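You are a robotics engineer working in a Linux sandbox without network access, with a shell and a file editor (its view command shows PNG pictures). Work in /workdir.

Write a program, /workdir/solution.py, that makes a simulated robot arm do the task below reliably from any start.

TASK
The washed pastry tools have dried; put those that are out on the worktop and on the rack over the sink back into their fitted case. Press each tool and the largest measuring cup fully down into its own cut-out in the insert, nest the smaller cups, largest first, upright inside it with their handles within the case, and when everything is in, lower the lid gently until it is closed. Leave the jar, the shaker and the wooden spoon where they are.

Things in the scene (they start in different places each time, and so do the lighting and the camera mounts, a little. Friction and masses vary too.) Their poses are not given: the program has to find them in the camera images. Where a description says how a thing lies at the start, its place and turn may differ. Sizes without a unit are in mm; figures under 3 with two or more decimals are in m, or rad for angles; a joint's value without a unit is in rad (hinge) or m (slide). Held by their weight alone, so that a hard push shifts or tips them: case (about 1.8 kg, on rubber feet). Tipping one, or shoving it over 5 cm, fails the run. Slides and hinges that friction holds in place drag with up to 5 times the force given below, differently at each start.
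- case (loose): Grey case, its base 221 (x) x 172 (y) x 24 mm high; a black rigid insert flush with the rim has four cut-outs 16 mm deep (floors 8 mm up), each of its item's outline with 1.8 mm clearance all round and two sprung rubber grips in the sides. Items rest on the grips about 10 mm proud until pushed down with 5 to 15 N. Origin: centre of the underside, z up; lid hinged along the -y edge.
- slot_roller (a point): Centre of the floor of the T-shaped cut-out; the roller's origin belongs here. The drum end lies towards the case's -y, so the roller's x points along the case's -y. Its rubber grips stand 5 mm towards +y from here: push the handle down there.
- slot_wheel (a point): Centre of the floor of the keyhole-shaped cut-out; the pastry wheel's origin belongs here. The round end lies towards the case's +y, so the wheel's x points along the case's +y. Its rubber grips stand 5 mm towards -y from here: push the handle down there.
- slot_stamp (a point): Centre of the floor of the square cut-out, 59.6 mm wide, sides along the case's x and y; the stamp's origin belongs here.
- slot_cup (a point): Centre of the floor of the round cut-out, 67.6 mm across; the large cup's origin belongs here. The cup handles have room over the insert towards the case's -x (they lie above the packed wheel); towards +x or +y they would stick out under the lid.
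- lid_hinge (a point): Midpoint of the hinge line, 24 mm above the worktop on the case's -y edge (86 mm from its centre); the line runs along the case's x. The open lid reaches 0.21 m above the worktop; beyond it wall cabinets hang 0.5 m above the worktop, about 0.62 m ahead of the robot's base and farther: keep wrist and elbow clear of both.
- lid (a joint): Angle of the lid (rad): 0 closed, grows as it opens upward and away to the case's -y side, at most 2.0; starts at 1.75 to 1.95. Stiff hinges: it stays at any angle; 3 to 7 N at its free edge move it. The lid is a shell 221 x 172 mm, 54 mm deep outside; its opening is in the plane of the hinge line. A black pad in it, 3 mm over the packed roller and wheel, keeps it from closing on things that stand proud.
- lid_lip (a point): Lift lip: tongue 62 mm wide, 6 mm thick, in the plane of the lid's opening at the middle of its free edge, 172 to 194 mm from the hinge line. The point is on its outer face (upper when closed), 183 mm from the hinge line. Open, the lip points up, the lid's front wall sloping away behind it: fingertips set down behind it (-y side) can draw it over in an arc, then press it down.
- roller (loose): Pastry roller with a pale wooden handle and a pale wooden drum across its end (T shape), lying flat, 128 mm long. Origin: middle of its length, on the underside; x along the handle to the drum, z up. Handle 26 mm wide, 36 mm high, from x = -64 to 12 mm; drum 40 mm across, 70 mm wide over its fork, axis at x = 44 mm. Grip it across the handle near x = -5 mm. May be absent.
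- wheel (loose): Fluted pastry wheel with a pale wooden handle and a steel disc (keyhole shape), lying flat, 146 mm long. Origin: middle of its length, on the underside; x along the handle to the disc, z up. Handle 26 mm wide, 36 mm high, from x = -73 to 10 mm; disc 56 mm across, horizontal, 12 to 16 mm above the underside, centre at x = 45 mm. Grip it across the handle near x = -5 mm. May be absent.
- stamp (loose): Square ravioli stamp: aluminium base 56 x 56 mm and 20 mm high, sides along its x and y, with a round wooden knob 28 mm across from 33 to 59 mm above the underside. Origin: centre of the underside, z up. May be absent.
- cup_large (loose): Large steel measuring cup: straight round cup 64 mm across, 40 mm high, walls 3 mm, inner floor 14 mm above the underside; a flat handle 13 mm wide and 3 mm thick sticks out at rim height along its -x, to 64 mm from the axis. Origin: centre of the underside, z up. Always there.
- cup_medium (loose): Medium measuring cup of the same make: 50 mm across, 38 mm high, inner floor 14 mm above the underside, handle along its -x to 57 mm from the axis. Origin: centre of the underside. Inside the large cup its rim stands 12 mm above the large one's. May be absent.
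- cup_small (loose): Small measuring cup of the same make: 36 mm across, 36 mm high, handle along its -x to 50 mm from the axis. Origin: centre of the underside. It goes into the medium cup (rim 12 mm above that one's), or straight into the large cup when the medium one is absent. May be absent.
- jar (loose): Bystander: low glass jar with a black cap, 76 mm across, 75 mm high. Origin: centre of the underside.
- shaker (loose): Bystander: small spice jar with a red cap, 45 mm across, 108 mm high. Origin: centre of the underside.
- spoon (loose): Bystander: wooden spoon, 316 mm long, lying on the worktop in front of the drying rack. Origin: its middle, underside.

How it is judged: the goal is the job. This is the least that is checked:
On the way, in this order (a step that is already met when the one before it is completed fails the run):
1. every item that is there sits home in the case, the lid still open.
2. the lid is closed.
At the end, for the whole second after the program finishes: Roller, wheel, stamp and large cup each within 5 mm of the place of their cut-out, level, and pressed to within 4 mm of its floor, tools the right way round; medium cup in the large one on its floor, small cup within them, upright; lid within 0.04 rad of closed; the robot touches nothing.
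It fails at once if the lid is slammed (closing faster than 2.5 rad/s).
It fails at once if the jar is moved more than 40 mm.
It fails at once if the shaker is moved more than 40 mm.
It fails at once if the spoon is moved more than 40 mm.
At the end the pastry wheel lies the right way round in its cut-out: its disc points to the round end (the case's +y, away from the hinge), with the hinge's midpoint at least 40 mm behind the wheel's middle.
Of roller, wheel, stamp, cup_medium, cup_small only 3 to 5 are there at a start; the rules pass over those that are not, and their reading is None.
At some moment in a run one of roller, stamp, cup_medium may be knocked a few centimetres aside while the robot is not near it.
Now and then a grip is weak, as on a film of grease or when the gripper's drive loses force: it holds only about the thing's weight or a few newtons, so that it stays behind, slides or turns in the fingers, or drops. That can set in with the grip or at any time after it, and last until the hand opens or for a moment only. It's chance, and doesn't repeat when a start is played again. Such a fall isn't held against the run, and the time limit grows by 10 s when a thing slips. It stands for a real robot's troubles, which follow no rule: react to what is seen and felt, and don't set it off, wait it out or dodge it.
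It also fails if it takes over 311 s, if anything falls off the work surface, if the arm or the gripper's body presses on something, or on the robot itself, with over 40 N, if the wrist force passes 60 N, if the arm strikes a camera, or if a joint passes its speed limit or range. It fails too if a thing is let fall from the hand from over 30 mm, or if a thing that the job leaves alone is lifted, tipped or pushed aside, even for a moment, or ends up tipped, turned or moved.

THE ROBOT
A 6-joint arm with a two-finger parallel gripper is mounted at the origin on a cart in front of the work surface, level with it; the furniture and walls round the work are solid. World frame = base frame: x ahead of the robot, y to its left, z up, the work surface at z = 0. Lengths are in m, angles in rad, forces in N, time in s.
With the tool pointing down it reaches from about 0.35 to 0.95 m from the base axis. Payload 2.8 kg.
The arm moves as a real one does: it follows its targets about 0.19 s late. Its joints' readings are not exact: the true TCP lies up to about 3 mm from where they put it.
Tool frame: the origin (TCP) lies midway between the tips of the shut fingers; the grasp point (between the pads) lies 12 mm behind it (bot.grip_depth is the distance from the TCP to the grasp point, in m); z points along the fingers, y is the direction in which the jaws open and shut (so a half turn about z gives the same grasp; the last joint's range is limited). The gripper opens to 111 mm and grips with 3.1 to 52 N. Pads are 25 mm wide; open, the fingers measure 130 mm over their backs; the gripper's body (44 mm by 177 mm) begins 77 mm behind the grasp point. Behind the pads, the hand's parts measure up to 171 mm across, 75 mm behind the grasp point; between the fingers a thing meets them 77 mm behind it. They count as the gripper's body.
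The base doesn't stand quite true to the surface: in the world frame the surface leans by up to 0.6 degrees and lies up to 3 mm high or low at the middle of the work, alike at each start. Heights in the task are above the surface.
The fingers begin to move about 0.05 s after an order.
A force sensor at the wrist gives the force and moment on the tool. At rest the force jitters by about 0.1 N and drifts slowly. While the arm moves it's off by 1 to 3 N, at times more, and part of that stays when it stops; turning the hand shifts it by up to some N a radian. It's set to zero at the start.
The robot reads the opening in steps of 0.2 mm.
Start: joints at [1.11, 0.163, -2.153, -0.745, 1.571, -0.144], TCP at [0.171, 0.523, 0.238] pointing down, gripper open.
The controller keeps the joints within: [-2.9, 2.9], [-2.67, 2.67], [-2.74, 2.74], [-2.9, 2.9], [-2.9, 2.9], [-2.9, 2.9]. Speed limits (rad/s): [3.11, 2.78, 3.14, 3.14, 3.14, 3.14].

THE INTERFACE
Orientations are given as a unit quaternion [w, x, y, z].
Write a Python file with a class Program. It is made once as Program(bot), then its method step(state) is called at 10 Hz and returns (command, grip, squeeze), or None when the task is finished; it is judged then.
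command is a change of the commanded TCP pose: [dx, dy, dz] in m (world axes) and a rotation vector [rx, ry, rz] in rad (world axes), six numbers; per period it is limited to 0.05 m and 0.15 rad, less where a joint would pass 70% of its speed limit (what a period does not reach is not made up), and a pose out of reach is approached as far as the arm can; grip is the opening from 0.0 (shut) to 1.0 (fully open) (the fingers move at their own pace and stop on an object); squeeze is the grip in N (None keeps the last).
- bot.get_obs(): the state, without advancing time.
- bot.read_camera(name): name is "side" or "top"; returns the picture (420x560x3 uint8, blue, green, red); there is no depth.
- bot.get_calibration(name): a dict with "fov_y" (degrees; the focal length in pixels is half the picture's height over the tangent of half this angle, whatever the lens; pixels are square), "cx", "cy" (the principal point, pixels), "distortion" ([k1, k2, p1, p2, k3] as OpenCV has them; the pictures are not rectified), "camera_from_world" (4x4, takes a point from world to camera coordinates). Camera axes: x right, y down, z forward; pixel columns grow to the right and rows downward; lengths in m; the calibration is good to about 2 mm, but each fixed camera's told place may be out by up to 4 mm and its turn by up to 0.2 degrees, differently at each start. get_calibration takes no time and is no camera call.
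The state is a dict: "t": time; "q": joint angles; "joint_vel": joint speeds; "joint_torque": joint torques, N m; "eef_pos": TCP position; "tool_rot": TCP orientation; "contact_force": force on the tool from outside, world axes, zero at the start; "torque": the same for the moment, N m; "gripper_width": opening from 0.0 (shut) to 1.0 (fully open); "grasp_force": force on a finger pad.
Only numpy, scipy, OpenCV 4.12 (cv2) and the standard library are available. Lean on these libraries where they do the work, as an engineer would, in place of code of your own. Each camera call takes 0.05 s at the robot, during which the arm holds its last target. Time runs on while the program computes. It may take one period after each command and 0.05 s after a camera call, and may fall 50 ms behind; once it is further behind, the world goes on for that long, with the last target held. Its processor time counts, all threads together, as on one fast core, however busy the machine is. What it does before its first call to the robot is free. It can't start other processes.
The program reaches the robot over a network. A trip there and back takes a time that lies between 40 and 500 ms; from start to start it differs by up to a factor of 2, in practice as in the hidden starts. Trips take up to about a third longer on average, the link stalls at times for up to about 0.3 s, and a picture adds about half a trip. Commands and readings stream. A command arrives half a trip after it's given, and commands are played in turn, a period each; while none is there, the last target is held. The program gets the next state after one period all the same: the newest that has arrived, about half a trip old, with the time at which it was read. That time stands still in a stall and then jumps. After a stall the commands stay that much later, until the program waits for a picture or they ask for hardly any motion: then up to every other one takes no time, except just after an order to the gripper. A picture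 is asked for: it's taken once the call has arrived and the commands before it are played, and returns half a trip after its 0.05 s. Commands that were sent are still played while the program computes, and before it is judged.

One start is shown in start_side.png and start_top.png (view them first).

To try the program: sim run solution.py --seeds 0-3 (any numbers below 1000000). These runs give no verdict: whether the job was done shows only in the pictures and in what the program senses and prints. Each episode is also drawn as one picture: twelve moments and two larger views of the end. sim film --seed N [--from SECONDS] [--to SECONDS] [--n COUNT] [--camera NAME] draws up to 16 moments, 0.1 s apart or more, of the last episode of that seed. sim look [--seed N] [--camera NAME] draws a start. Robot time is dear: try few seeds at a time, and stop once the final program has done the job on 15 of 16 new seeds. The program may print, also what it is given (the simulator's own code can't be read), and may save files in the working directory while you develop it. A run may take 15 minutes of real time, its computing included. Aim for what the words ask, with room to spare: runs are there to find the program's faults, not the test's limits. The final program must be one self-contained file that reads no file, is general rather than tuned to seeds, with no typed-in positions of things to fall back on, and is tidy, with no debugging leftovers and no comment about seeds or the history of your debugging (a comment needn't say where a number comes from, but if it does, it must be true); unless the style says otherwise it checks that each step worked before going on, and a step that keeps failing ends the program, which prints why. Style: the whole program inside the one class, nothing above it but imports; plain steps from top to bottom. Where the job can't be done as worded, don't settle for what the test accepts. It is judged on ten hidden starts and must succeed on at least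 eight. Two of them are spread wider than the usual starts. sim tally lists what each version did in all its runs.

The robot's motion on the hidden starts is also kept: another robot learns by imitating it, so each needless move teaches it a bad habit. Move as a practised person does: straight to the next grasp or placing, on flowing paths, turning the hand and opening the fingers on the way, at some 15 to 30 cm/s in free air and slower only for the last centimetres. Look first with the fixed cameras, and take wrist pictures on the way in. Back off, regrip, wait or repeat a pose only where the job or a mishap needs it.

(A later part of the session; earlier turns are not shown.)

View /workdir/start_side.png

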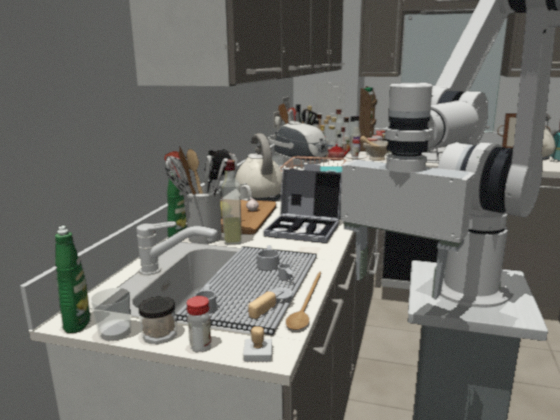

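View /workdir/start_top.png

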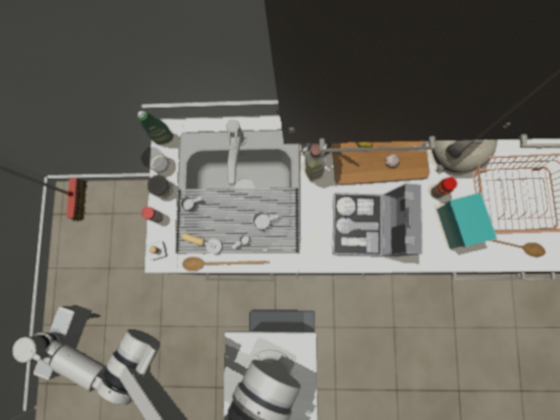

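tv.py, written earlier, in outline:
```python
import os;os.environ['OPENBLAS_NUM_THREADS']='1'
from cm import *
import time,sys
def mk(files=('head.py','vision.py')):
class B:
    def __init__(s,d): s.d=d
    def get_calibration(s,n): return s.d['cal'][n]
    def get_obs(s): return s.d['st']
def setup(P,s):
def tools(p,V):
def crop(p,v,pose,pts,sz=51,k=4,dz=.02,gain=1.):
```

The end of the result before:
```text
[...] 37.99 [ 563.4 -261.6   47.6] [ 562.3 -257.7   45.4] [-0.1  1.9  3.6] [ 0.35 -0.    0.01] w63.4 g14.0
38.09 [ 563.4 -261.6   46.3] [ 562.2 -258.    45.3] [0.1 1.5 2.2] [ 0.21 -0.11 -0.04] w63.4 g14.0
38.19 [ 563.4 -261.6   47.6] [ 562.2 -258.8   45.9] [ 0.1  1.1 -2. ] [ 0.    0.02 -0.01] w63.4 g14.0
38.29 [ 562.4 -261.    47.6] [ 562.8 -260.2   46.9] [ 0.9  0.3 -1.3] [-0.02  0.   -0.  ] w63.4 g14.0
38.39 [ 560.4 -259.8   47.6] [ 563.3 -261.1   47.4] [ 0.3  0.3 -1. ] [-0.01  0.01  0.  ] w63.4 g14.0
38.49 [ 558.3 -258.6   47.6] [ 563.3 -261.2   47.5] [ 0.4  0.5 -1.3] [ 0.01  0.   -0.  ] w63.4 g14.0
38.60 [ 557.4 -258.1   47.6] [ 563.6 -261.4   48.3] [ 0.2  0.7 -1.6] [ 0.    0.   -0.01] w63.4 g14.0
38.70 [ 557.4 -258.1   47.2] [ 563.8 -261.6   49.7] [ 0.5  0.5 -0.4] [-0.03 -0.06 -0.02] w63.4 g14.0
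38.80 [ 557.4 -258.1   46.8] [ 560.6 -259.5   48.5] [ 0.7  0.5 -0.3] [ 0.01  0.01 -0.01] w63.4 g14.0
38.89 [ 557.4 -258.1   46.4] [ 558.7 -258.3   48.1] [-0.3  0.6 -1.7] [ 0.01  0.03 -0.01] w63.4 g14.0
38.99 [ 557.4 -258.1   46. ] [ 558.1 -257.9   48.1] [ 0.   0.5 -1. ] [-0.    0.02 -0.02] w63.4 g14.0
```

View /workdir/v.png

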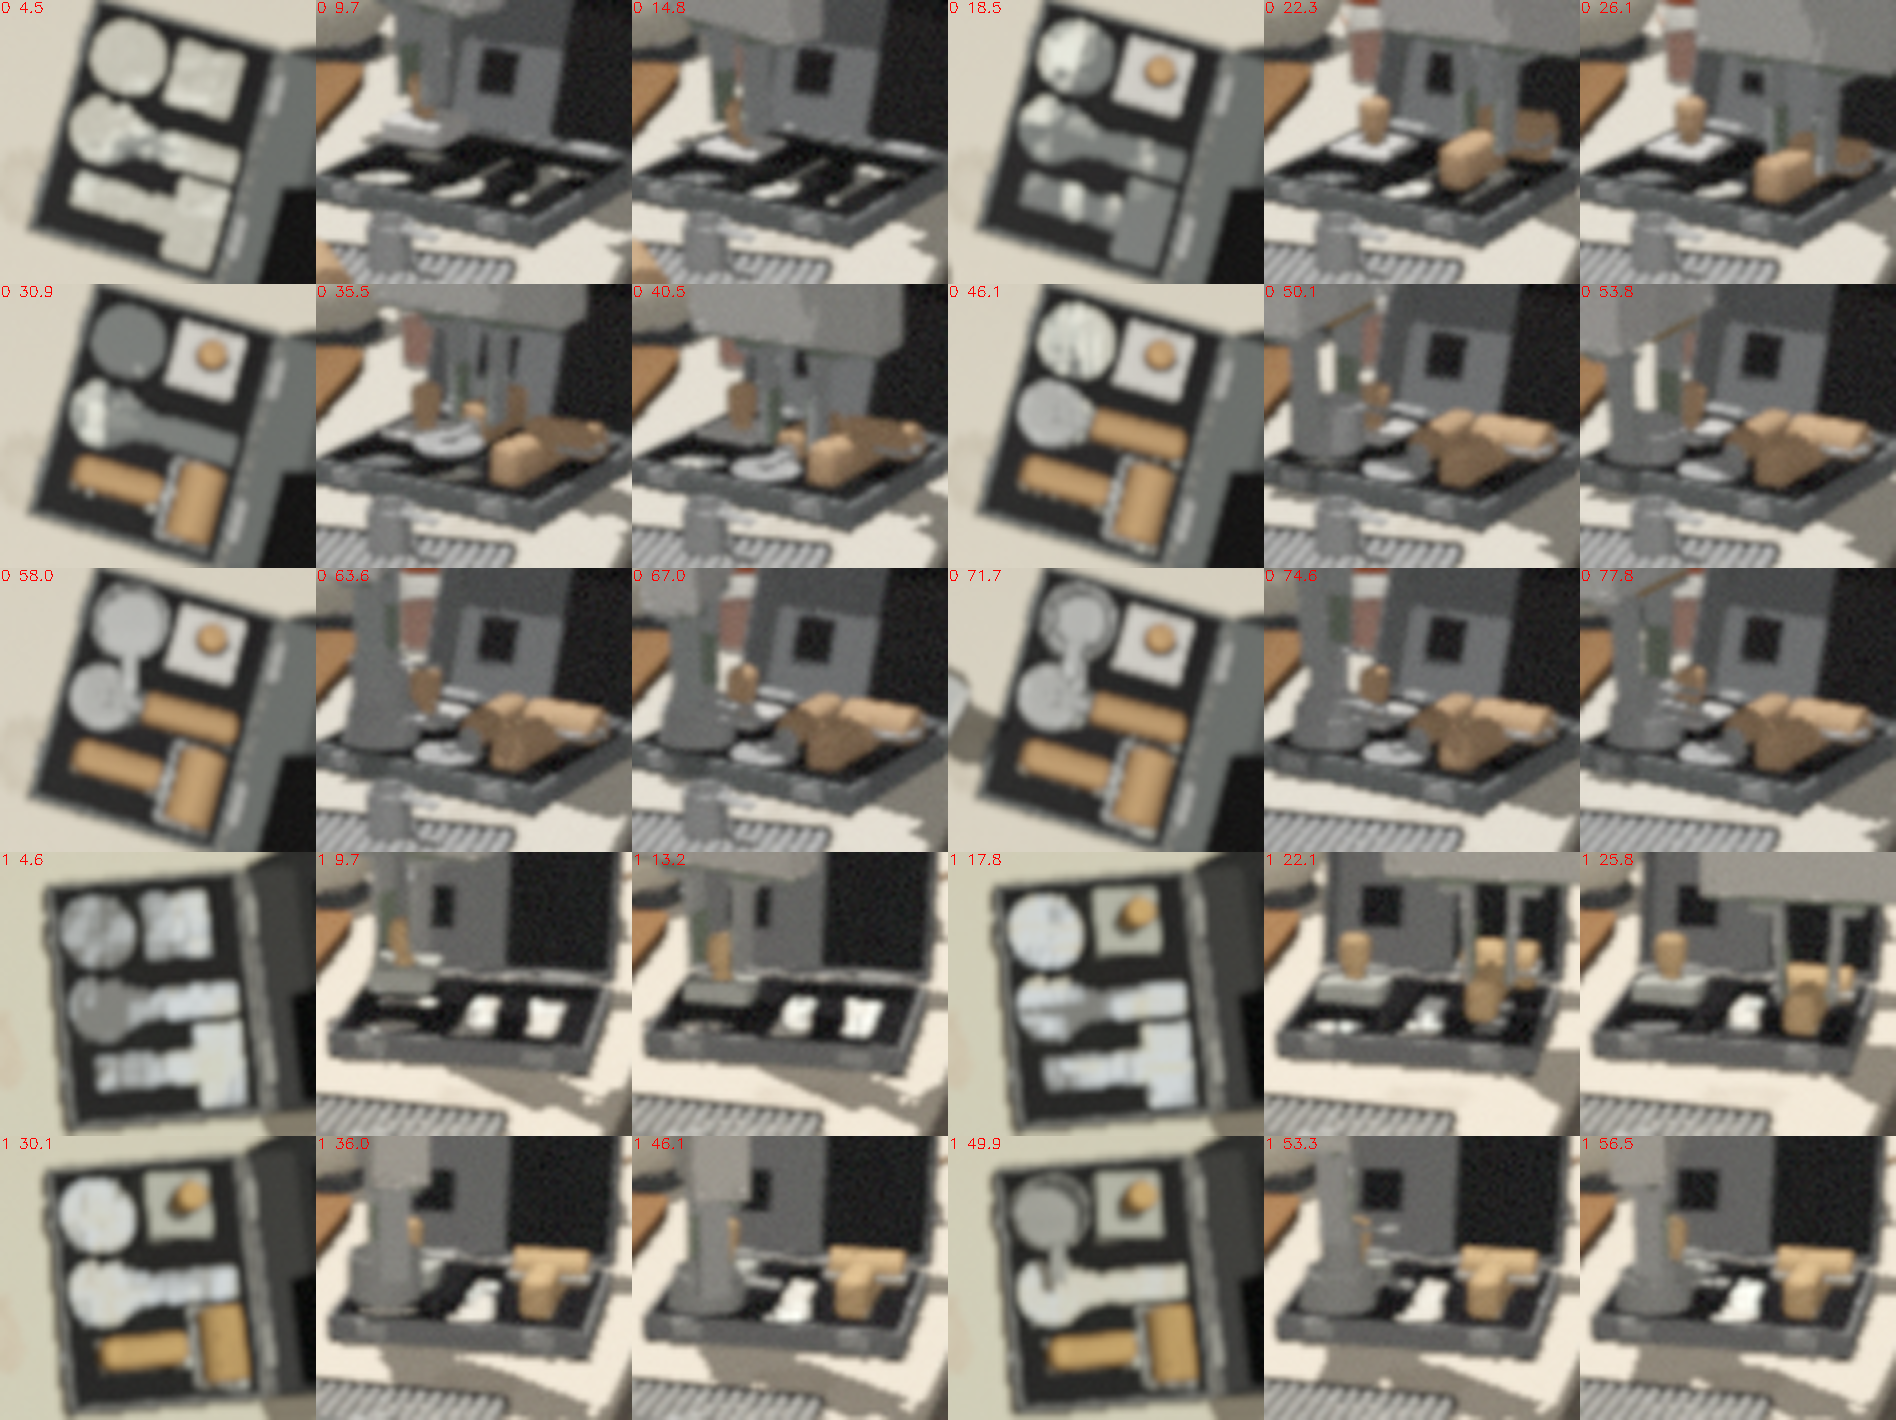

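```bash
cd /workdir; cat > probetail.py <<'E'
    def pack_and_close(s):
        s.goal = s.hand_pose(); s.survey(); s.opening = 0
        for g in ([.47, .3, .09, 1.2, 0], [.55, .05, .09, .5, 0]):
            yield from s.travel(np.array(g), .1); yield from s.settle(); s.sight_hand(s.look(), s.state); s.calibrate()
        for (cx, cy, hx, hy), yaw in (((.0648, -.0285, .0298, .0298), np.pi / 2), ((.0649, .041, .031, .033), 0), ((-.0619, -.053, .0368, .0218), -np.pi / 2)):
            c0 = s.case.copy(); ctr = np.r_[s.to_world(c0, [[cx, cy, .017]])[0], c0[3] + yaw, 0]
            yield from s.travel(ctr + [0, 0, .03, 0, 0], .06); yield from s.settle(); s.sight_hand(s.look(), s.state); s.calibrate()
            yield from s.glide(ctr, .05); out = []
            for k in (0, 2, 1, 3):
                a = c0[3] + k * np.pi / 2; d = np.array([np.cos(a), np.sin(a), 0, 0, 0])
                half = .0125 if (k % 2 == 1) == (yaw != 0) else .009
                g0 = ctr + d * ((hx, hy)[k % 2] - half - .0055)
                yield from s.glide(g0, .05); yield from s.hold(5); z = s.wrench()
                for i in range(60):
                    yield s.command(g0 + d * i * .0003)
                    if (s.wrench() - z)[:3] @ d[:3] < -1.3: break
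                out.append(s.to_local(c0, [s.state['eef_pos']])[0][k % 2])
            yield from s.glide(ctr, .05)
            true = s.to_world(c0, [[(out[0] + out[1]) / 2, (out[2] + out[3]) / 2, 0]])[0]
            s.case = s.fit_case(s.first_views, s.case, s.SLOTS)[0]
            s.note('TRUE', (cx, cy), true, 'err', (s.to_local(s.case, [true])[0][:2] - [cx, cy]) * 1e3, 'span', np.array([out[0] - out[1], out[2] - out[3]]) * 1e3, s.case * 1e3)
        yield from s.glide(ctr + [0, 0, .05, 0, 0], .1)
E
cat head.py task.py vision.py devtail.py probetail.py > probe.py; for s in 0 1 2 3 6; do sim run probe.py --seeds $s | grep -v 'drawn\|^1 run\|printed'; mv data/r_* data/runp$s.pkl; done
```

```text
seed 0: ran (71.19 s, 0.68 s of it while the program computed)
  peaks (forces smoothed over 0.04 s; joint_speed as a share of its limit): {'wrist_N': 14.91, 'joint_speed': 0.4}
    24.9 TRUE (0.0648, -0.0285) [ 0.557 -0.32  -0.002] err [-0.563  0.053] span [40.522 34.615] [ 502.75  -275.312   -2.059 -279.375]
    45.4 TRUE (0.0649, 0.041) [ 0.577 -0.255 -0.002] err [ 0.949 -2.333] span [41.158 48.353] [ 502.875 -273.437   -2.059 -280.625]
    69.2 TRUE (-0.0619, -0.053) [ 0.43  -0.302 -0.002] err [0.501 5.244] span [58.577 31.444] [ 502.438 -273.062   -2.059 -278.75 ]
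seed 1: ran (69.5 s, 0.7 s of it while the program computed)
  peaks (forces smoothed over 0.04 s; joint_speed as a share of its limit): {'wrist_N': 9.05, 'joint_speed': 0.43}
    24.5 TRUE (0.0648, -0.0285) [ 0.567 -0.33  -0.002] err [-0.838 -3.931] span [40.72  34.393] [ 501.125 -301.5     -2.093   63.75 ]
    43.2 TRUE (0.0649, 0.041) [ 0.563 -0.261 -0.002] err [-0.57  -4.085] span [38.921 47.936] [ 501.063 -302.      -2.093   65.625]
    67.5 TRUE (-0.0619, -0.053) [ 0.442 -0.355 -0.002] err [-0.586  3.743] span [58.663 34.386] [ 501.125 -301.625   -2.093   67.5  ]
seed 2: ran (69.62 s, 0.61 s of it while the program computed)
  peaks (forces smoothed over 0.04 s; joint_speed as a share of its limit): {'wrist_N': 17.16, 'joint_speed': 0.4}
    24.4 TRUE (0.0648, -0.0285) [ 0.565 -0.362 -0.002] err [-0.846  1.547] span [40.692 34.538] [ 510.188 -319.812   -2.065 -263.125]
    44.3 TRUE (0.0649, 0.041) [ 0.583 -0.296 -0.002] err [ 0.382 -0.814] span [41.237 48.395] [ 509.563 -318.      -2.065 -259.375]
    67.8 TRUE (-0.0619, -0.053) [ 0.438 -0.348 -0.002] err [0.977 5.189] span [58.821 31.144] [ 509.313 -317.5     -2.065 -261.25 ]
seed 3: ran (68.78 s, 0.35 s of it while the program computed)
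  peaks (forces smoothed over 0.04 s; joint_speed as a share of its limit): {'wrist_N': 8.61, 'joint_speed': 0.4}
    24.5 TRUE (0.0648, -0.0285) [ 0.549 -0.392 -0.002] err [-1.542  0.987] span [40.894 34.518] [ 488.563 -359.937   -2.171  -80.625]
    43.9 TRUE (0.0649, 0.041) [ 0.555 -0.324 -0.002] err [-0.513 -0.259] span [41.759 47.473] [ 487.563 -359.437   -2.171  -75.625]
    66.8 TRUE (-0.0619, -0.053) [ 0.422 -0.402 -0.002] err [0.313 5.109] span [58.805 30.782] [ 487.375 -359.062   -2.171  -81.875]
seed 6: ran (71.06 s, 0.8 s of it while the program computed)
  peaks (forces smoothed over 0.04 s; joint_speed as a share of its limit): {'wrist_N': 8.41, 'joint_speed': 0.4}
    24.9 TRUE (0.0648, -0.0285) [ 0.551 -0.301 -0.002] err [-1.853 -0.702] span [40.701 34.624] [ 493.438 -262.687   -2.076 -154.375]
    44.7 TRUE (0.0649, 0.041) [ 0.562 -0.233 -0.002] err [ 0.671 -3.618] span [41.264 47.061] [ 491.25  -260.25    -2.076 -153.75 ]
    69.0 TRUE (-0.0619, -0.053) [ 0.424 -0.299 -0.002] err [1.436 4.877] span [58.76 33.64] [ 490.625 -260.75    -2.076 -153.75 ]
```

```bash
cd /workdir; cat > ta.py <<'E'
from tv import *
from scipy.optimize import least_squares
from scipy.spatial.transform import Rotation
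P=mk(('head.py','task.py','vision.py'))
def replay(s):
    D=run(s);p=P(B(D));pics=D['pic'];F=[]
    for a,b in zip(pics,pics[1:]):
        if a['name']=='top' and b['name']=='side':
            F.append(([p.prepare('top',a['img']),p.prepare('side',b['img'])],b['st'],a))
            for v,x in zip(F[-1][0],(a,b)): v.colour=x['img'].astype(np.float32);v.state=x['st']
    return p,F,D
def truth(p,D):
    N=[n for n in D['note'] if n[1]=='TRUE']
    f=lambda x:np.concatenate([(p.to_local(np.r_[x[:2],0,x[2]],[n[3]])[0][:2]-n[2])*w for n,w in zip(N,([1,1],[.1,.5],[1,0]))])*1e3
    o=least_squares(f,[.5,-.3,0]);return np.r_[o.x[:2],p.worktop(o.x),o.x[2]],o.fun
def hand(p,st):
    turn=Rotation.from_quat(st["tool_rot"],scalar_first=True).as_matrix()
    pose=np.r_[st["eef_pos"]-0.2*(turn[:,2]+[0,0,1]),np.arctan2(turn[1,0],turn[0,0])]
    link=p.to_world([0,0,0,st["q"][0]-pose[3]],p.grid([-260,-25],[-36,36],[202,270]));return pose,p.hand+[p.solid(None,link)]
if __name__=='__main__':
  o=[]
  for s in 'p0 p1 p2 p3 p6'.split():
    p,F,D=replay(s);T,r=truth(p,D);print(s,T*1e3,r)
    for i in (0,1):
        print(' case',np.array([p.pixel_shift(V[i],p.case_edges(T,V[i].name,p.SLOTS),T,4) for V,_,_ in F[:3]]).ravel())
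        for V,st,_ in F[3:]:
            v=V[i];pose,parts=hand(p,v.state);E=p.model_edges(parts,pose,v.name);sh=p.pixel_shift(v,E,pose,4)
            print('   hand',sh,[p.pixel_shift(v,[e[k] for e in E],pose,3) for k in (E[0][:,2]<.2,E[0][:,2]>.2)])
            if i==0:
                p.camera['top'].centre+=sh;o.append(crop(p,v,pose,E[0],79,5,.2));p.camera['top'].centre-=sh
  sheet(o,5)
E
python3 ta.py
```

View /workdir/v.png

```text
p0 [ 502.16 -275.37   -2.06 -277.12] [-0.07  0.13  0.12 -0.25  0.06  0.  ]
 case [-0.34 -1.45 -0.34 -1.45 -0.34 -1.45]
   hand [ 0.15 -1.38] [array([ 0.22, -2.04]), array([ 1.19, -1.19])]
   hand [-0.15 -1.49] [array([ 0.04, -1.23]), array([-0.15, -2.45])]
   hand [ 0.19 -2.08] [array([ 0.26, -2.15]), array([ 1.26, -1.  ])]
 case [-0.34  2.04 -0.22  2.   -0.41  2.04]
   hand [-0.6   0.92] [array([-0.77,  0.81]), array([-0.34,  1.23])]
   hand [-0.37  0.78] [array([-0.59,  0.7 ]), array([0.26, 0.93])]
   hand [-0.85  0.85] [array([-0.81,  0.78]), array([-0.93,  0.85])]
p1 [ 500.21 -306.75   -2.09   81.33] [-0.08  0.11  0.12 -0.22  0.07  0.  ]
 case [-2.15  0.22 -2.15  0.26 -2.15  0.22]
   hand [-1.15 -0.15] [array([-1.41, -0.34]), array([-0.22,  0.19])]
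   hand [-1.89  0.26] [array([-1.62,  0.26]), array([-2.37, -0.7 ])]
   hand [-0.89  1.41] [array([-1.19,  1.55]), array([-0.19,  0.7 ])]
 case [-0.38 -0.34 -0.07 -0.38 -0.37 -0.3 ]
   hand [ 0.49 -1.7 ] [array([ 0.62, -1.85]), array([ 0.34, -1.62])]
   hand [ 0.04 -1.62] [array([-0.04, -1.59]), array([ 0.22, -1.77])]
   hand [-0.07 -1.74] [array([ 0.07, -1.74]), array([-0.48, -1.93])]
p2 [ 508.99 -319.27   -2.07 -244.32] [-0.07  0.11  0.12 -0.22  0.06  0.  ]
 case [-0.34 -1.66 -0.34 -1.66 -0.34 -1.66]
   hand [-0.22 -2.26] [array([-0.26, -2.38]), array([-0.22, -2.15])]
   hand [-0.62 -2.23] [array([-0.59, -1.96]), array([-0.81, -2.66])]
   hand [-0.07 -1.77] [array([ 0.04, -1.77]), array([ 1.  , -1.41])]
 case [-2.66  1.85  4.83 -4.19 -2.62  1.85]
   hand [-2.41  0.66] [array([-2.59,  0.37]), array([-1.85,  1.07])]
   hand [-2.38  0.6 ] [array([-2.49,  0.49]), array([-1.34,  0.85])]
   hand [-2.04  0.85] [array([-2.04,  0.66]), array([-3.04,  1.19])]
p3 [ 486.43 -360.34   -2.19  -58.19] [-0.07  0.1   0.13 -0.21  0.06  0.  ]
 case [ 0.55 -0.96  0.55 -0.96  0.55 -0.96]
   hand [ 1.11 -1.34] [array([ 1.04, -1.49]), array([ 2.47, -0.93])]
   hand [ 0.62 -0.93] [array([ 0.7 , -0.89]), array([ 0.51, -2.51])]
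   hand [ 1.38 -1.3 ] [array([ 1.41, -1.3 ]), array([ 1.41, -0.7 ])]
 case [ 0.22 -2.66  0.14 -1.47 -0.62 -1.41]
   hand [-0.22 -3.07] [array([-0.22, -3.07]), array([-0.34, -1.77])]
   hand [-0.07 -2.96] [array([-0.11, -3.  ]), array([ 0.11, -2.93])]
   hand [ 0.3 -3. ] [array([ 0.49, -2.96]), array([-0.53, -3.15])]
p6 [ 491.13 -263.86   -2.09 -144.33] [-0.04  0.16  0.06 -0.32  0.03  0.  ]
 case [ 0.   -0.96  0.04 -0.93  0.   -0.93]
   hand [ 0.11 -2.04] [array([ 0.22, -1.68]), array([-3.83, -0.56])]
   hand [ 1.23 -1.23] [array([ 0.41, -1.41]), array([-0.81, -1.81])]
   hand [ 0.62 -1.68] [array([ 0.7 , -1.66]), array([ 1.74, -0.44])]
 case [-0.26 -0.04 -0.11  0.   -0.26 -0.04]
   hand [ 0.   -1.66] [array([ 0.  , -1.81]), array([ 0.19, -1.55])]
   hand [-0.34 -1.7 ] [array([-0.45, -1.7 ]), array([ 1.53, -1.7 ])]
   hand [ 0.   -1.45] [array([ 0.  , -1.41]), array([ 0.07, -1.51])]
```

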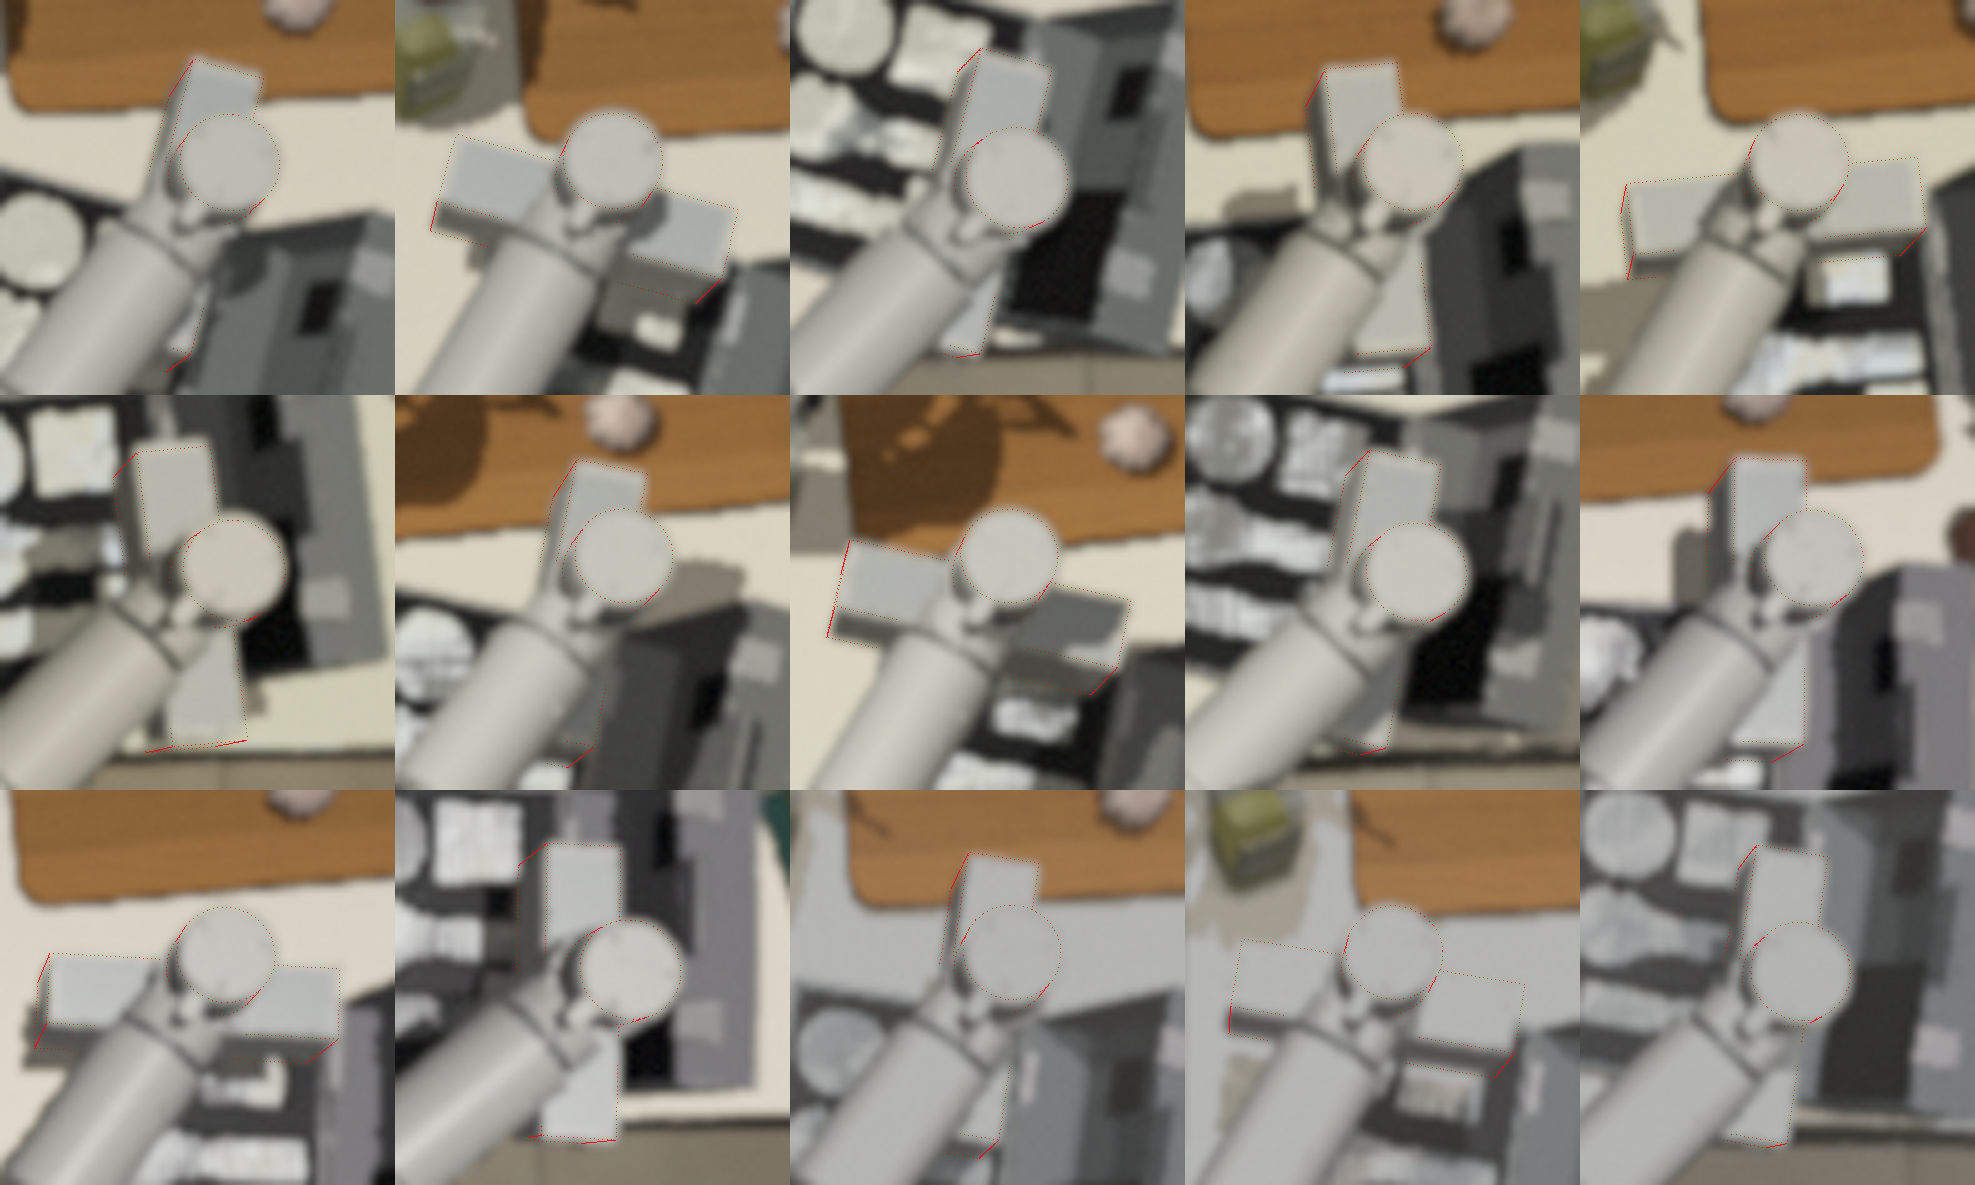

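```bash
cd /workdir; cat > tb.py <<'E'
from ta import *
from multiprocessing import Pool
R_=[replay(s) for s in 'p0 p1 p2 p3 p6 0 1'.split()]
names='hx hy z0 z1 r d0 d1 rad tan yaw bx by'.split()
H=np.array([22,88.5,95,182,29,256.5,295,0,0,0,0,0.])
def one(a):
    H,cam=a;out=[]
    for p,F,D in R_:
        for V,st,_ in F[:8]:
            v=V[cam];pose,parts=hand(p,v.state);pose[3]+=H[9]/100;o=p.to_world([0,0,0,st['q'][0]-pose[3]],[[H[7],H[8],0]])[0]
            parts=[p.solid('plain',p.grid([-H[0],H[0]],[-H[1],H[1]],H[2:4])+[H[10],H[11],0]),p.solid('plain',p.ring(H[4],H[5])+o,p.ring(H[4],H[6])+o)]+parts[2:]
            E=p.model_edges(parts,pose,v.name);sh=p.pixel_shift(v,E,pose,4);out.append(p.edge_strength(v,E,pose,sh))
    return np.mean(out)
with Pool(4) as pl:
  for it in range(2):
    for i,n in enumerate(names):
        if n=='z1': continue
        h=np.linspace(-2,2,5)/(it+1);v=np.reshape(pl.map(one,[(H+np.eye(12)[i]*k,c) for c in (0,1) for k in h]),(2,5))
        pk=[-q[1]/2/q[0] for q in (np.polyfit(h,w,2) for w in (*v,v.sum(0)))];H[i]+=np.clip(pk[2],h[0],h[-1]) if np.polyfit(h,v.sum(0),2)[0]<0 else 0
        print(n,np.array(pk),round(H[i],2),((v-v.max(1,keepdims=True))*1e3).round().ravel())
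E
time python3 tb.py
```

```text
hx [ 0.13 -0.22 -0.  ] 22.0 [-50. -14.   0.  -7. -38. -22.  -3.   0. -10. -34.]
hy [0.29 0.34 0.32] 88.82 [-32. -11.   0.  -4. -18. -52. -17.   0.  -3. -26.]
z0 [1.9  0.63 0.73] 95.73 [ -7.  -5.  -1.  -1.   0. -37. -15.  -1.   0. -10.]
r [-1.39 -1.31 -1.37] 27.63 [   0.   -2.  -16.  -47. -105.   -3.    0.   -5.  -17.  -29.]
d0 [ 2.13 -1.38 -1.73] 254.77 [  0.  -4.  -4.  -5.  -6.  -1.   0.  -6. -20. -41.]
d1 [0.34 0.12 0.17] 295.17 [ -8.  -3.   0.  -1.  -4. -22.  -3.   0.  -4. -15.]
rad [-0.21 -0.33 -0.26] -0.26 [ -9.  -2.   0.  -4. -14.  -5.  -1.   0.  -3. -10.]
tan [-1.07 -0.61 -0.88] -0.88 [ -3.   0.  -4. -15. -32.  -4.  -0.   0.  -5. -16.]
yaw [0.06 0.22 0.14] 0.14 [-19.  -4.   0.  -5. -16. -22.  -7.   0.  -3. -14.]
bx [-0.15  0.4   0.09] 0.09 [-5. -2.  0. -0. -9. -8. -4.  0. -1. -4.]
by [-0.17 -0.05 -0.1 ] -0.1 [ -8.   0.  -1.  -4. -10. -12.  -4.   0.  -4. -13.]
hx [0.2  0.02 0.14] 22.14 [-17.  -5.   0.  -0.  -7.  -7.  -2.   0.  -3.  -6.]
hy [-0.02  0.08  0.05] 88.87 [ -6.  -2.   0.  -1.  -7. -13.  -4.   0.  -3.  -9.]
z0 [ 0.8  -0.85 -0.52] 95.21 [ -4.  -2.  -1.  -1.   0.   0.  -2.  -2.  -9. -15.]
r [-0.19  0.26 -0.04] 27.59 [ -7.  -1.   0.  -6. -14.  -8.  -5.  -2.   0.  -4.]
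d0 [ 0.56 -0.12 -0.27] 254.5 [ 0. -1. -2. -1. -2. -3.  0. -0. -0. -5.]
d1 [ 0.91 -0.89 -0.32] 294.86 [-5. -1. -2. -3.  0. -1.  0. -3. -5. -9.]
rad [ 0.04 -0.06  0.  ] -0.26 [-3. -2.  0. -1. -3. -1. -0.  0. -0. -2.]
tan [-0.11  0.07 -0.05] -0.93 [-3. -1. -1.  0. -6. -2. -0.  0. -0. -2.]
yaw [-0.08  0.14  0.01] 0.15 [-5. -2.  0. -1. -8. -6. -2.  0. -0. -3.]
bx [-0.09 -0.02 -0.07] 0.01 [-2. -1.  0. -1. -3. -1. -1. -0.  0. -1.]
by [-0.14 -0.46 -0.25] -0.35 [-2. -1.  0. -1. -4. -0. -0.  0. -1. -3.]

real	0m35.327s
user	1m42.989s
sys	0m3.539s
```

```bash
cd /workdir; cat > td.py <<'E'
from ta import *
R_=[replay(s) for s in 'p0 p1 p2 p3 p6'.split()]
def truth2(p,F,D):
    N=[n for n in D['note'] if n[1]=='TRUE'];yaw=N[-1][-1][3]/1e3
    f=lambda x:np.concatenate([(p.to_local(np.r_[x[:2],0,yaw],[n[3]])[0][:2]-n[2])*w for n,w in zip(N,([1,1],[.1,.5],[1,0]))])*1e3
    o=least_squares(f,[.5,-.3]);return np.r_[o.x[:2],p.worktop(o.x),yaw]
def hand2(p,st):
    pose,parts=hand(p,st);L=lambda z:p.to_world([0,0,0,st['q'][0]-pose[3]],[[-.002*z,-.007*z,0]])[0]
    return pose,[p.solid('plain',p.grid([-22.1,22.1],[-88.8,88.8],[95.3,182])+L(160)),p.solid('plain',p.ring(27.6,254.5)+L(290),p.ring(27.6,295)+L(290)),p.solid(None,p.ring(34,182),p.ring(34,245)),p.solid(None,p.to_world([0,0,0,st["q"][0]-pose[3]],p.grid([-260,-25],[-40,40],[205,273])))]
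def sub(E,k): return [e[k] for e in E]
def strength(p,v,E,pose,S,f):
    pts,dirs,_=E;c=p.camera[v.name];px=p.project(c,p.to_world(pose,pts));al=p.project(c,p.to_world(pose,pts+.001*dirs))-px;l=np.hypot(*al.T);al/=l[:,None];px=px+S[:,None]
    g=np.sqrt(((p.sample(v.dx,px)*al[:,1:]-p.sample(v.dy,px)*al[:,:1])[...,:3]**2).mean(-1));t=np.sqrt(((p.sample(v.dx,px)*al[:,:1]+p.sample(v.dy,px)*al[:,1:])[...,:3]**2).mean(-1));return f(g,t)@l
if __name__=='__main__':
 for cam in (0,1):
  for nm,sel in dict(all=lambda z:z>0,tops=lambda z:(abs(z-.182)<1e-5)|(z>.2949),box=lambda z:z<.2,boxtop=lambda z:abs(z-.182)<1e-5,disc=lambda z:z>.2949,boxdisc=lambda z:(z<.2)|(z>.2949)).items():
   for fn,f in dict(asinh=lambda g,t:np.arcsinh(g/6),lin=lambda g,t:g,ori=lambda g,t:np.arcsinh(np.maximum(g-t,0)/10)).items():
    e=[]
    for p,F,D in R_:
        T=truth2(p,F,D);v=F[1][0][cam] if cam==0 else F[0][0][cam];ref=p.pixel_shift(v,p.case_edges(T,v.name,p.SLOTS),T,4)
        for V,st,_ in F[3:]:
            v=V[cam];pose,parts=hand2(p,v.state);E=p.model_edges(parts,pose,v.name);E=sub(E,sel(E[0][:,2]))
            e.append(p.climb(lambda S:strength(p,v,E,pose,S,f),ref,(.7,.7),5)[0]-ref)
    e=np.array(e);print(cam,nm,fn,e.mean(0),e.std(0),e[:,0].round(1))
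E
python3 td.py
```

```text
0 all asinh [-0.27 -0.48] [0.38 0.42] [-0.  -0.4  0.1 -0.  -1.   0.5 -0.6 -0.9 -0.4 -0.3 -0.6 -0.1 -0.4 -0.   0.1]
0 all lin [-0.19 -0.48] [0.35 0.37] [-0.  -0.4  0.1  0.  -0.2  0.5 -0.7 -0.9 -0.2 -0.4 -0.6  0.1 -0.4 -0.1  0.1]
0 all ori [-0.16 -0.49] [0.39 0.35] [-0.1 -0.4  0.1  0.3  0.   0.6 -0.7 -1.  -0.1 -0.3 -0.6  0.  -0.4 -0.   0.1]
0 tops asinh [-0.08 -0.45] [0.34 0.28] [ 0.  -0.2  0.2  0.1  0.4  0.2 -0.5 -1.  -0.3 -0.2 -0.1  0.1 -0.2  0.   0.3]
0 tops lin [-0.12 -0.44] [0.36 0.25] [-0.  -0.3  0.2  0.1  0.3  0.3 -0.6 -1.  -0.1 -0.4 -0.2  0.1 -0.3 -0.1  0.2]
0 tops ori [-0.1  -0.47] [0.37 0.25] [-0.  -0.2  0.2  0.1  0.5  0.2 -0.7 -1.  -0.3 -0.3  0.   0.1 -0.2 -0.1  0.2]
0 box asinh [-0.14 -0.5 ] [0.31 0.51] [ 0.1 -0.1  0.3  0.  -0.   0.3 -0.5 -0.8 -0.3 -0.3 -0.5  0.1 -0.3 -0.3  0.2]
0 box lin [-0.09 -0.47] [0.29 0.56] [ 0.1  0.   0.3  0.1  0.   0.4 -0.4 -0.6 -0.2 -0.4 -0.4  0.2 -0.4 -0.1  0.1]
0 box ori [-0.13 -0.47] [0.32 0.52] [ 0.1 -0.1  0.3  0.   0.   0.3 -0.6 -0.9 -0.2 -0.2 -0.4  0.1 -0.4 -0.1  0.1]
0 boxtop asinh [-0.15 -0.41] [0.35 0.35] [-0.  -0.1  0.1  0.   0.5  0.1 -0.5 -1.  -0.4 -0.4 -0.2  0.1 -0.3 -0.3  0.1]
0 boxtop lin [-0.14 -0.42] [0.34 0.35] [ 0.  -0.1  0.1  0.   0.5  0.1 -0.6 -0.9 -0.3 -0.6 -0.2  0.1 -0.3 -0.3  0.1]
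0 boxtop ori [-0.21 -0.4 ] [0.36 0.32] [-0.1 -0.1  0.   0.   0.4  0.  -0.7 -1.1 -0.3 -0.5 -0.1  0.  -0.4 -0.4  0.1]
0 disc asinh [-0.12 -0.76] [0.64 0.5 ] [ 0.2 -0.1  0.5  0.4 -1.   0.6 -0.5 -1.  -0.2  0.4 -0.9  0.3 -1.3  0.4  0.5]
0 disc lin [-0.17 -0.66] [0.46 0.38] [-0.1 -0.2  0.4  0.2 -0.7  0.5 -0.7 -1.1 -0.   0.  -0.9  0.1 -0.2 -0.1  0.3]
0 disc ori [-0.01 -0.81] [0.44 0.38] [ 0.1 -0.1  0.4  0.3 -0.6  0.7 -0.5 -0.9 -0.1  0.3 -0.6  0.2  0.1  0.   0.5]
0 boxdisc asinh [-0.1  -0.53] [0.3  0.37] [ 0.  -0.2  0.3  0.1 -0.1  0.3 -0.5 -0.8 -0.2 -0.2 -0.4  0.1 -0.3  0.   0.2]
0 boxdisc lin [-0.1  -0.58] [0.3  0.21] [ 0.  -0.1  0.3  0.1 -0.   0.3 -0.5 -0.8 -0.1 -0.3 -0.4  0.1 -0.3 -0.1  0.2]
0 boxdisc ori [-0.1  -0.55] [0.34 0.38] [ 0.1 -0.1  0.3  0.1  0.   0.4 -0.7 -0.9 -0.2 -0.2 -0.4  0.1 -0.3 -0.1  0.2]
1 all asinh [-0.23 -0.28] [0.27 0.22] [-0.6 -0.4 -0.8  0.3 -0.2 -0.2 -0.4 -0.3  0.1 -0.4 -0.1  0.2 -0.2 -0.4 -0.3]
1 all lin [-0.3  -0.34] [0.26 0.2 ] [-0.6 -0.3 -0.9  0.3 -0.  -0.2 -0.3 -0.2 -0.1 -0.5 -0.1 -0.5 -0.3 -0.4 -0.5]
1 all ori [-0.22 -0.31] [0.29 0.23] [-0.5 -0.3 -0.8  0.4 -0.1 -0.3 -0.2 -0.1 -0.2 -0.4 -0.2  0.4 -0.2 -0.3 -0.5]
1 tops asinh [-0.28 -0.32] [0.71 0.41] [-0.8 -0.5 -0.8  0.2 -0.4 -0.4 -0.9  2.1  0.1 -0.4 -0.3 -0.1 -0.8 -0.3 -0.9]
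1 tops lin [-0.38 -0.42] [0.72 0.34] [-0.8 -0.5 -0.8 -0.4 -0.4 -0.4 -0.9  2.1  0.1 -0.7 -0.3 -0.5 -0.9 -0.1 -1. ]
1 tops ori [-0.24 -0.32] [0.74 0.4 ] [-0.5 -0.1 -0.8 -0.2 -0.7 -0.1 -0.1  1.8  0.9 -0.6  0.  -0.9 -0.7 -0.  -1.4]
1 box asinh [-0.21 -0.34] [0.35 0.22] [-0.7 -0.5 -0.8  0.5 -0.2 -0.1 -0.5 -0.3  0.  -0.2 -0.   0.4 -0.1 -0.5 -0.3]
1 box lin [-0.29 -0.34] [0.3  0.21] [-0.7 -0.5 -0.8  0.5 -0.2 -0.1 -0.4 -0.3 -0.1 -0.3 -0.  -0.4 -0.2 -0.5 -0.5]
1 box ori [-0.22 -0.35] [0.35 0.23] [-0.7 -0.5 -0.7  0.5 -0.2 -0.1 -0.4 -0.4  0.  -0.3 -0.1  0.5 -0.2 -0.4 -0.4]
1 boxtop asinh [ 0.04 -0.53] [0.95 0.47] [-0.6 -0.4  1.7  0.5 -1.2 -0.  -0.9  2.   0.4  0.4 -0.4  0.   0.7  0.  -1.7]
1 boxtop lin [-0.15 -0.55] [0.93 0.43] [-0.7 -0.4  1.9 -0.4 -1.4  0.  -0.9  1.8  0.   0.2 -0.1 -0.6  0.3 -0.4 -1.6]
1 boxtop ori [-0.12 -0.44] [0.87 0.46] [-0.4  0.3  1.  -0.4 -1.  -0.1 -1.3  1.8  0.9 -0.2 -0.1 -0.9  0.5 -0.3 -1.6]
1 disc asinh [-0.53 -0.07] [0.66 0.62] [ 1.4 -0.9 -0.5  0.   0.1 -0.8 -0.9 -0.8 -1.5 -1.3 -0.6 -0.4 -0.9 -0.4 -0.3]
1 disc lin [-0.5  -0.04] [0.85 0.6 ] [ 2.1 -0.6 -0.6 -0.9  0.  -0.8 -0.8 -0.3 -1.8 -1.5 -0.6  0.1 -1.1 -0.1 -0.4]
1 disc ori [-0.17 -0.07] [0.84 0.63] [ 0.8 -1.  -0.6  1.2  0.4 -0.4  0.   1.3 -1.6 -1.   0.3 -0.  -1.1 -0.  -0.9]
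1 boxdisc asinh [-0.26 -0.28] [0.32 0.22] [-0.7 -0.5 -0.8  0.4 -0.2 -0.1 -0.5 -0.4  0.  -0.3 -0.2  0.3 -0.2 -0.6 -0.3]
1 boxdisc lin [-0.32 -0.32] [0.28 0.2 ] [-0.7 -0.5 -0.8  0.4 -0.2 -0.1 -0.4 -0.3 -0.1 -0.4 -0.2 -0.4 -0.3 -0.5 -0.5]
1 boxdisc ori [-0.24 -0.29] [0.35 0.23] [-0.7 -0.5 -0.7  0.5 -0.2 -0.1 -0.4 -0.4  0.  -0.4 -0.2  0.5 -0.2 -0.4 -0.4]
```

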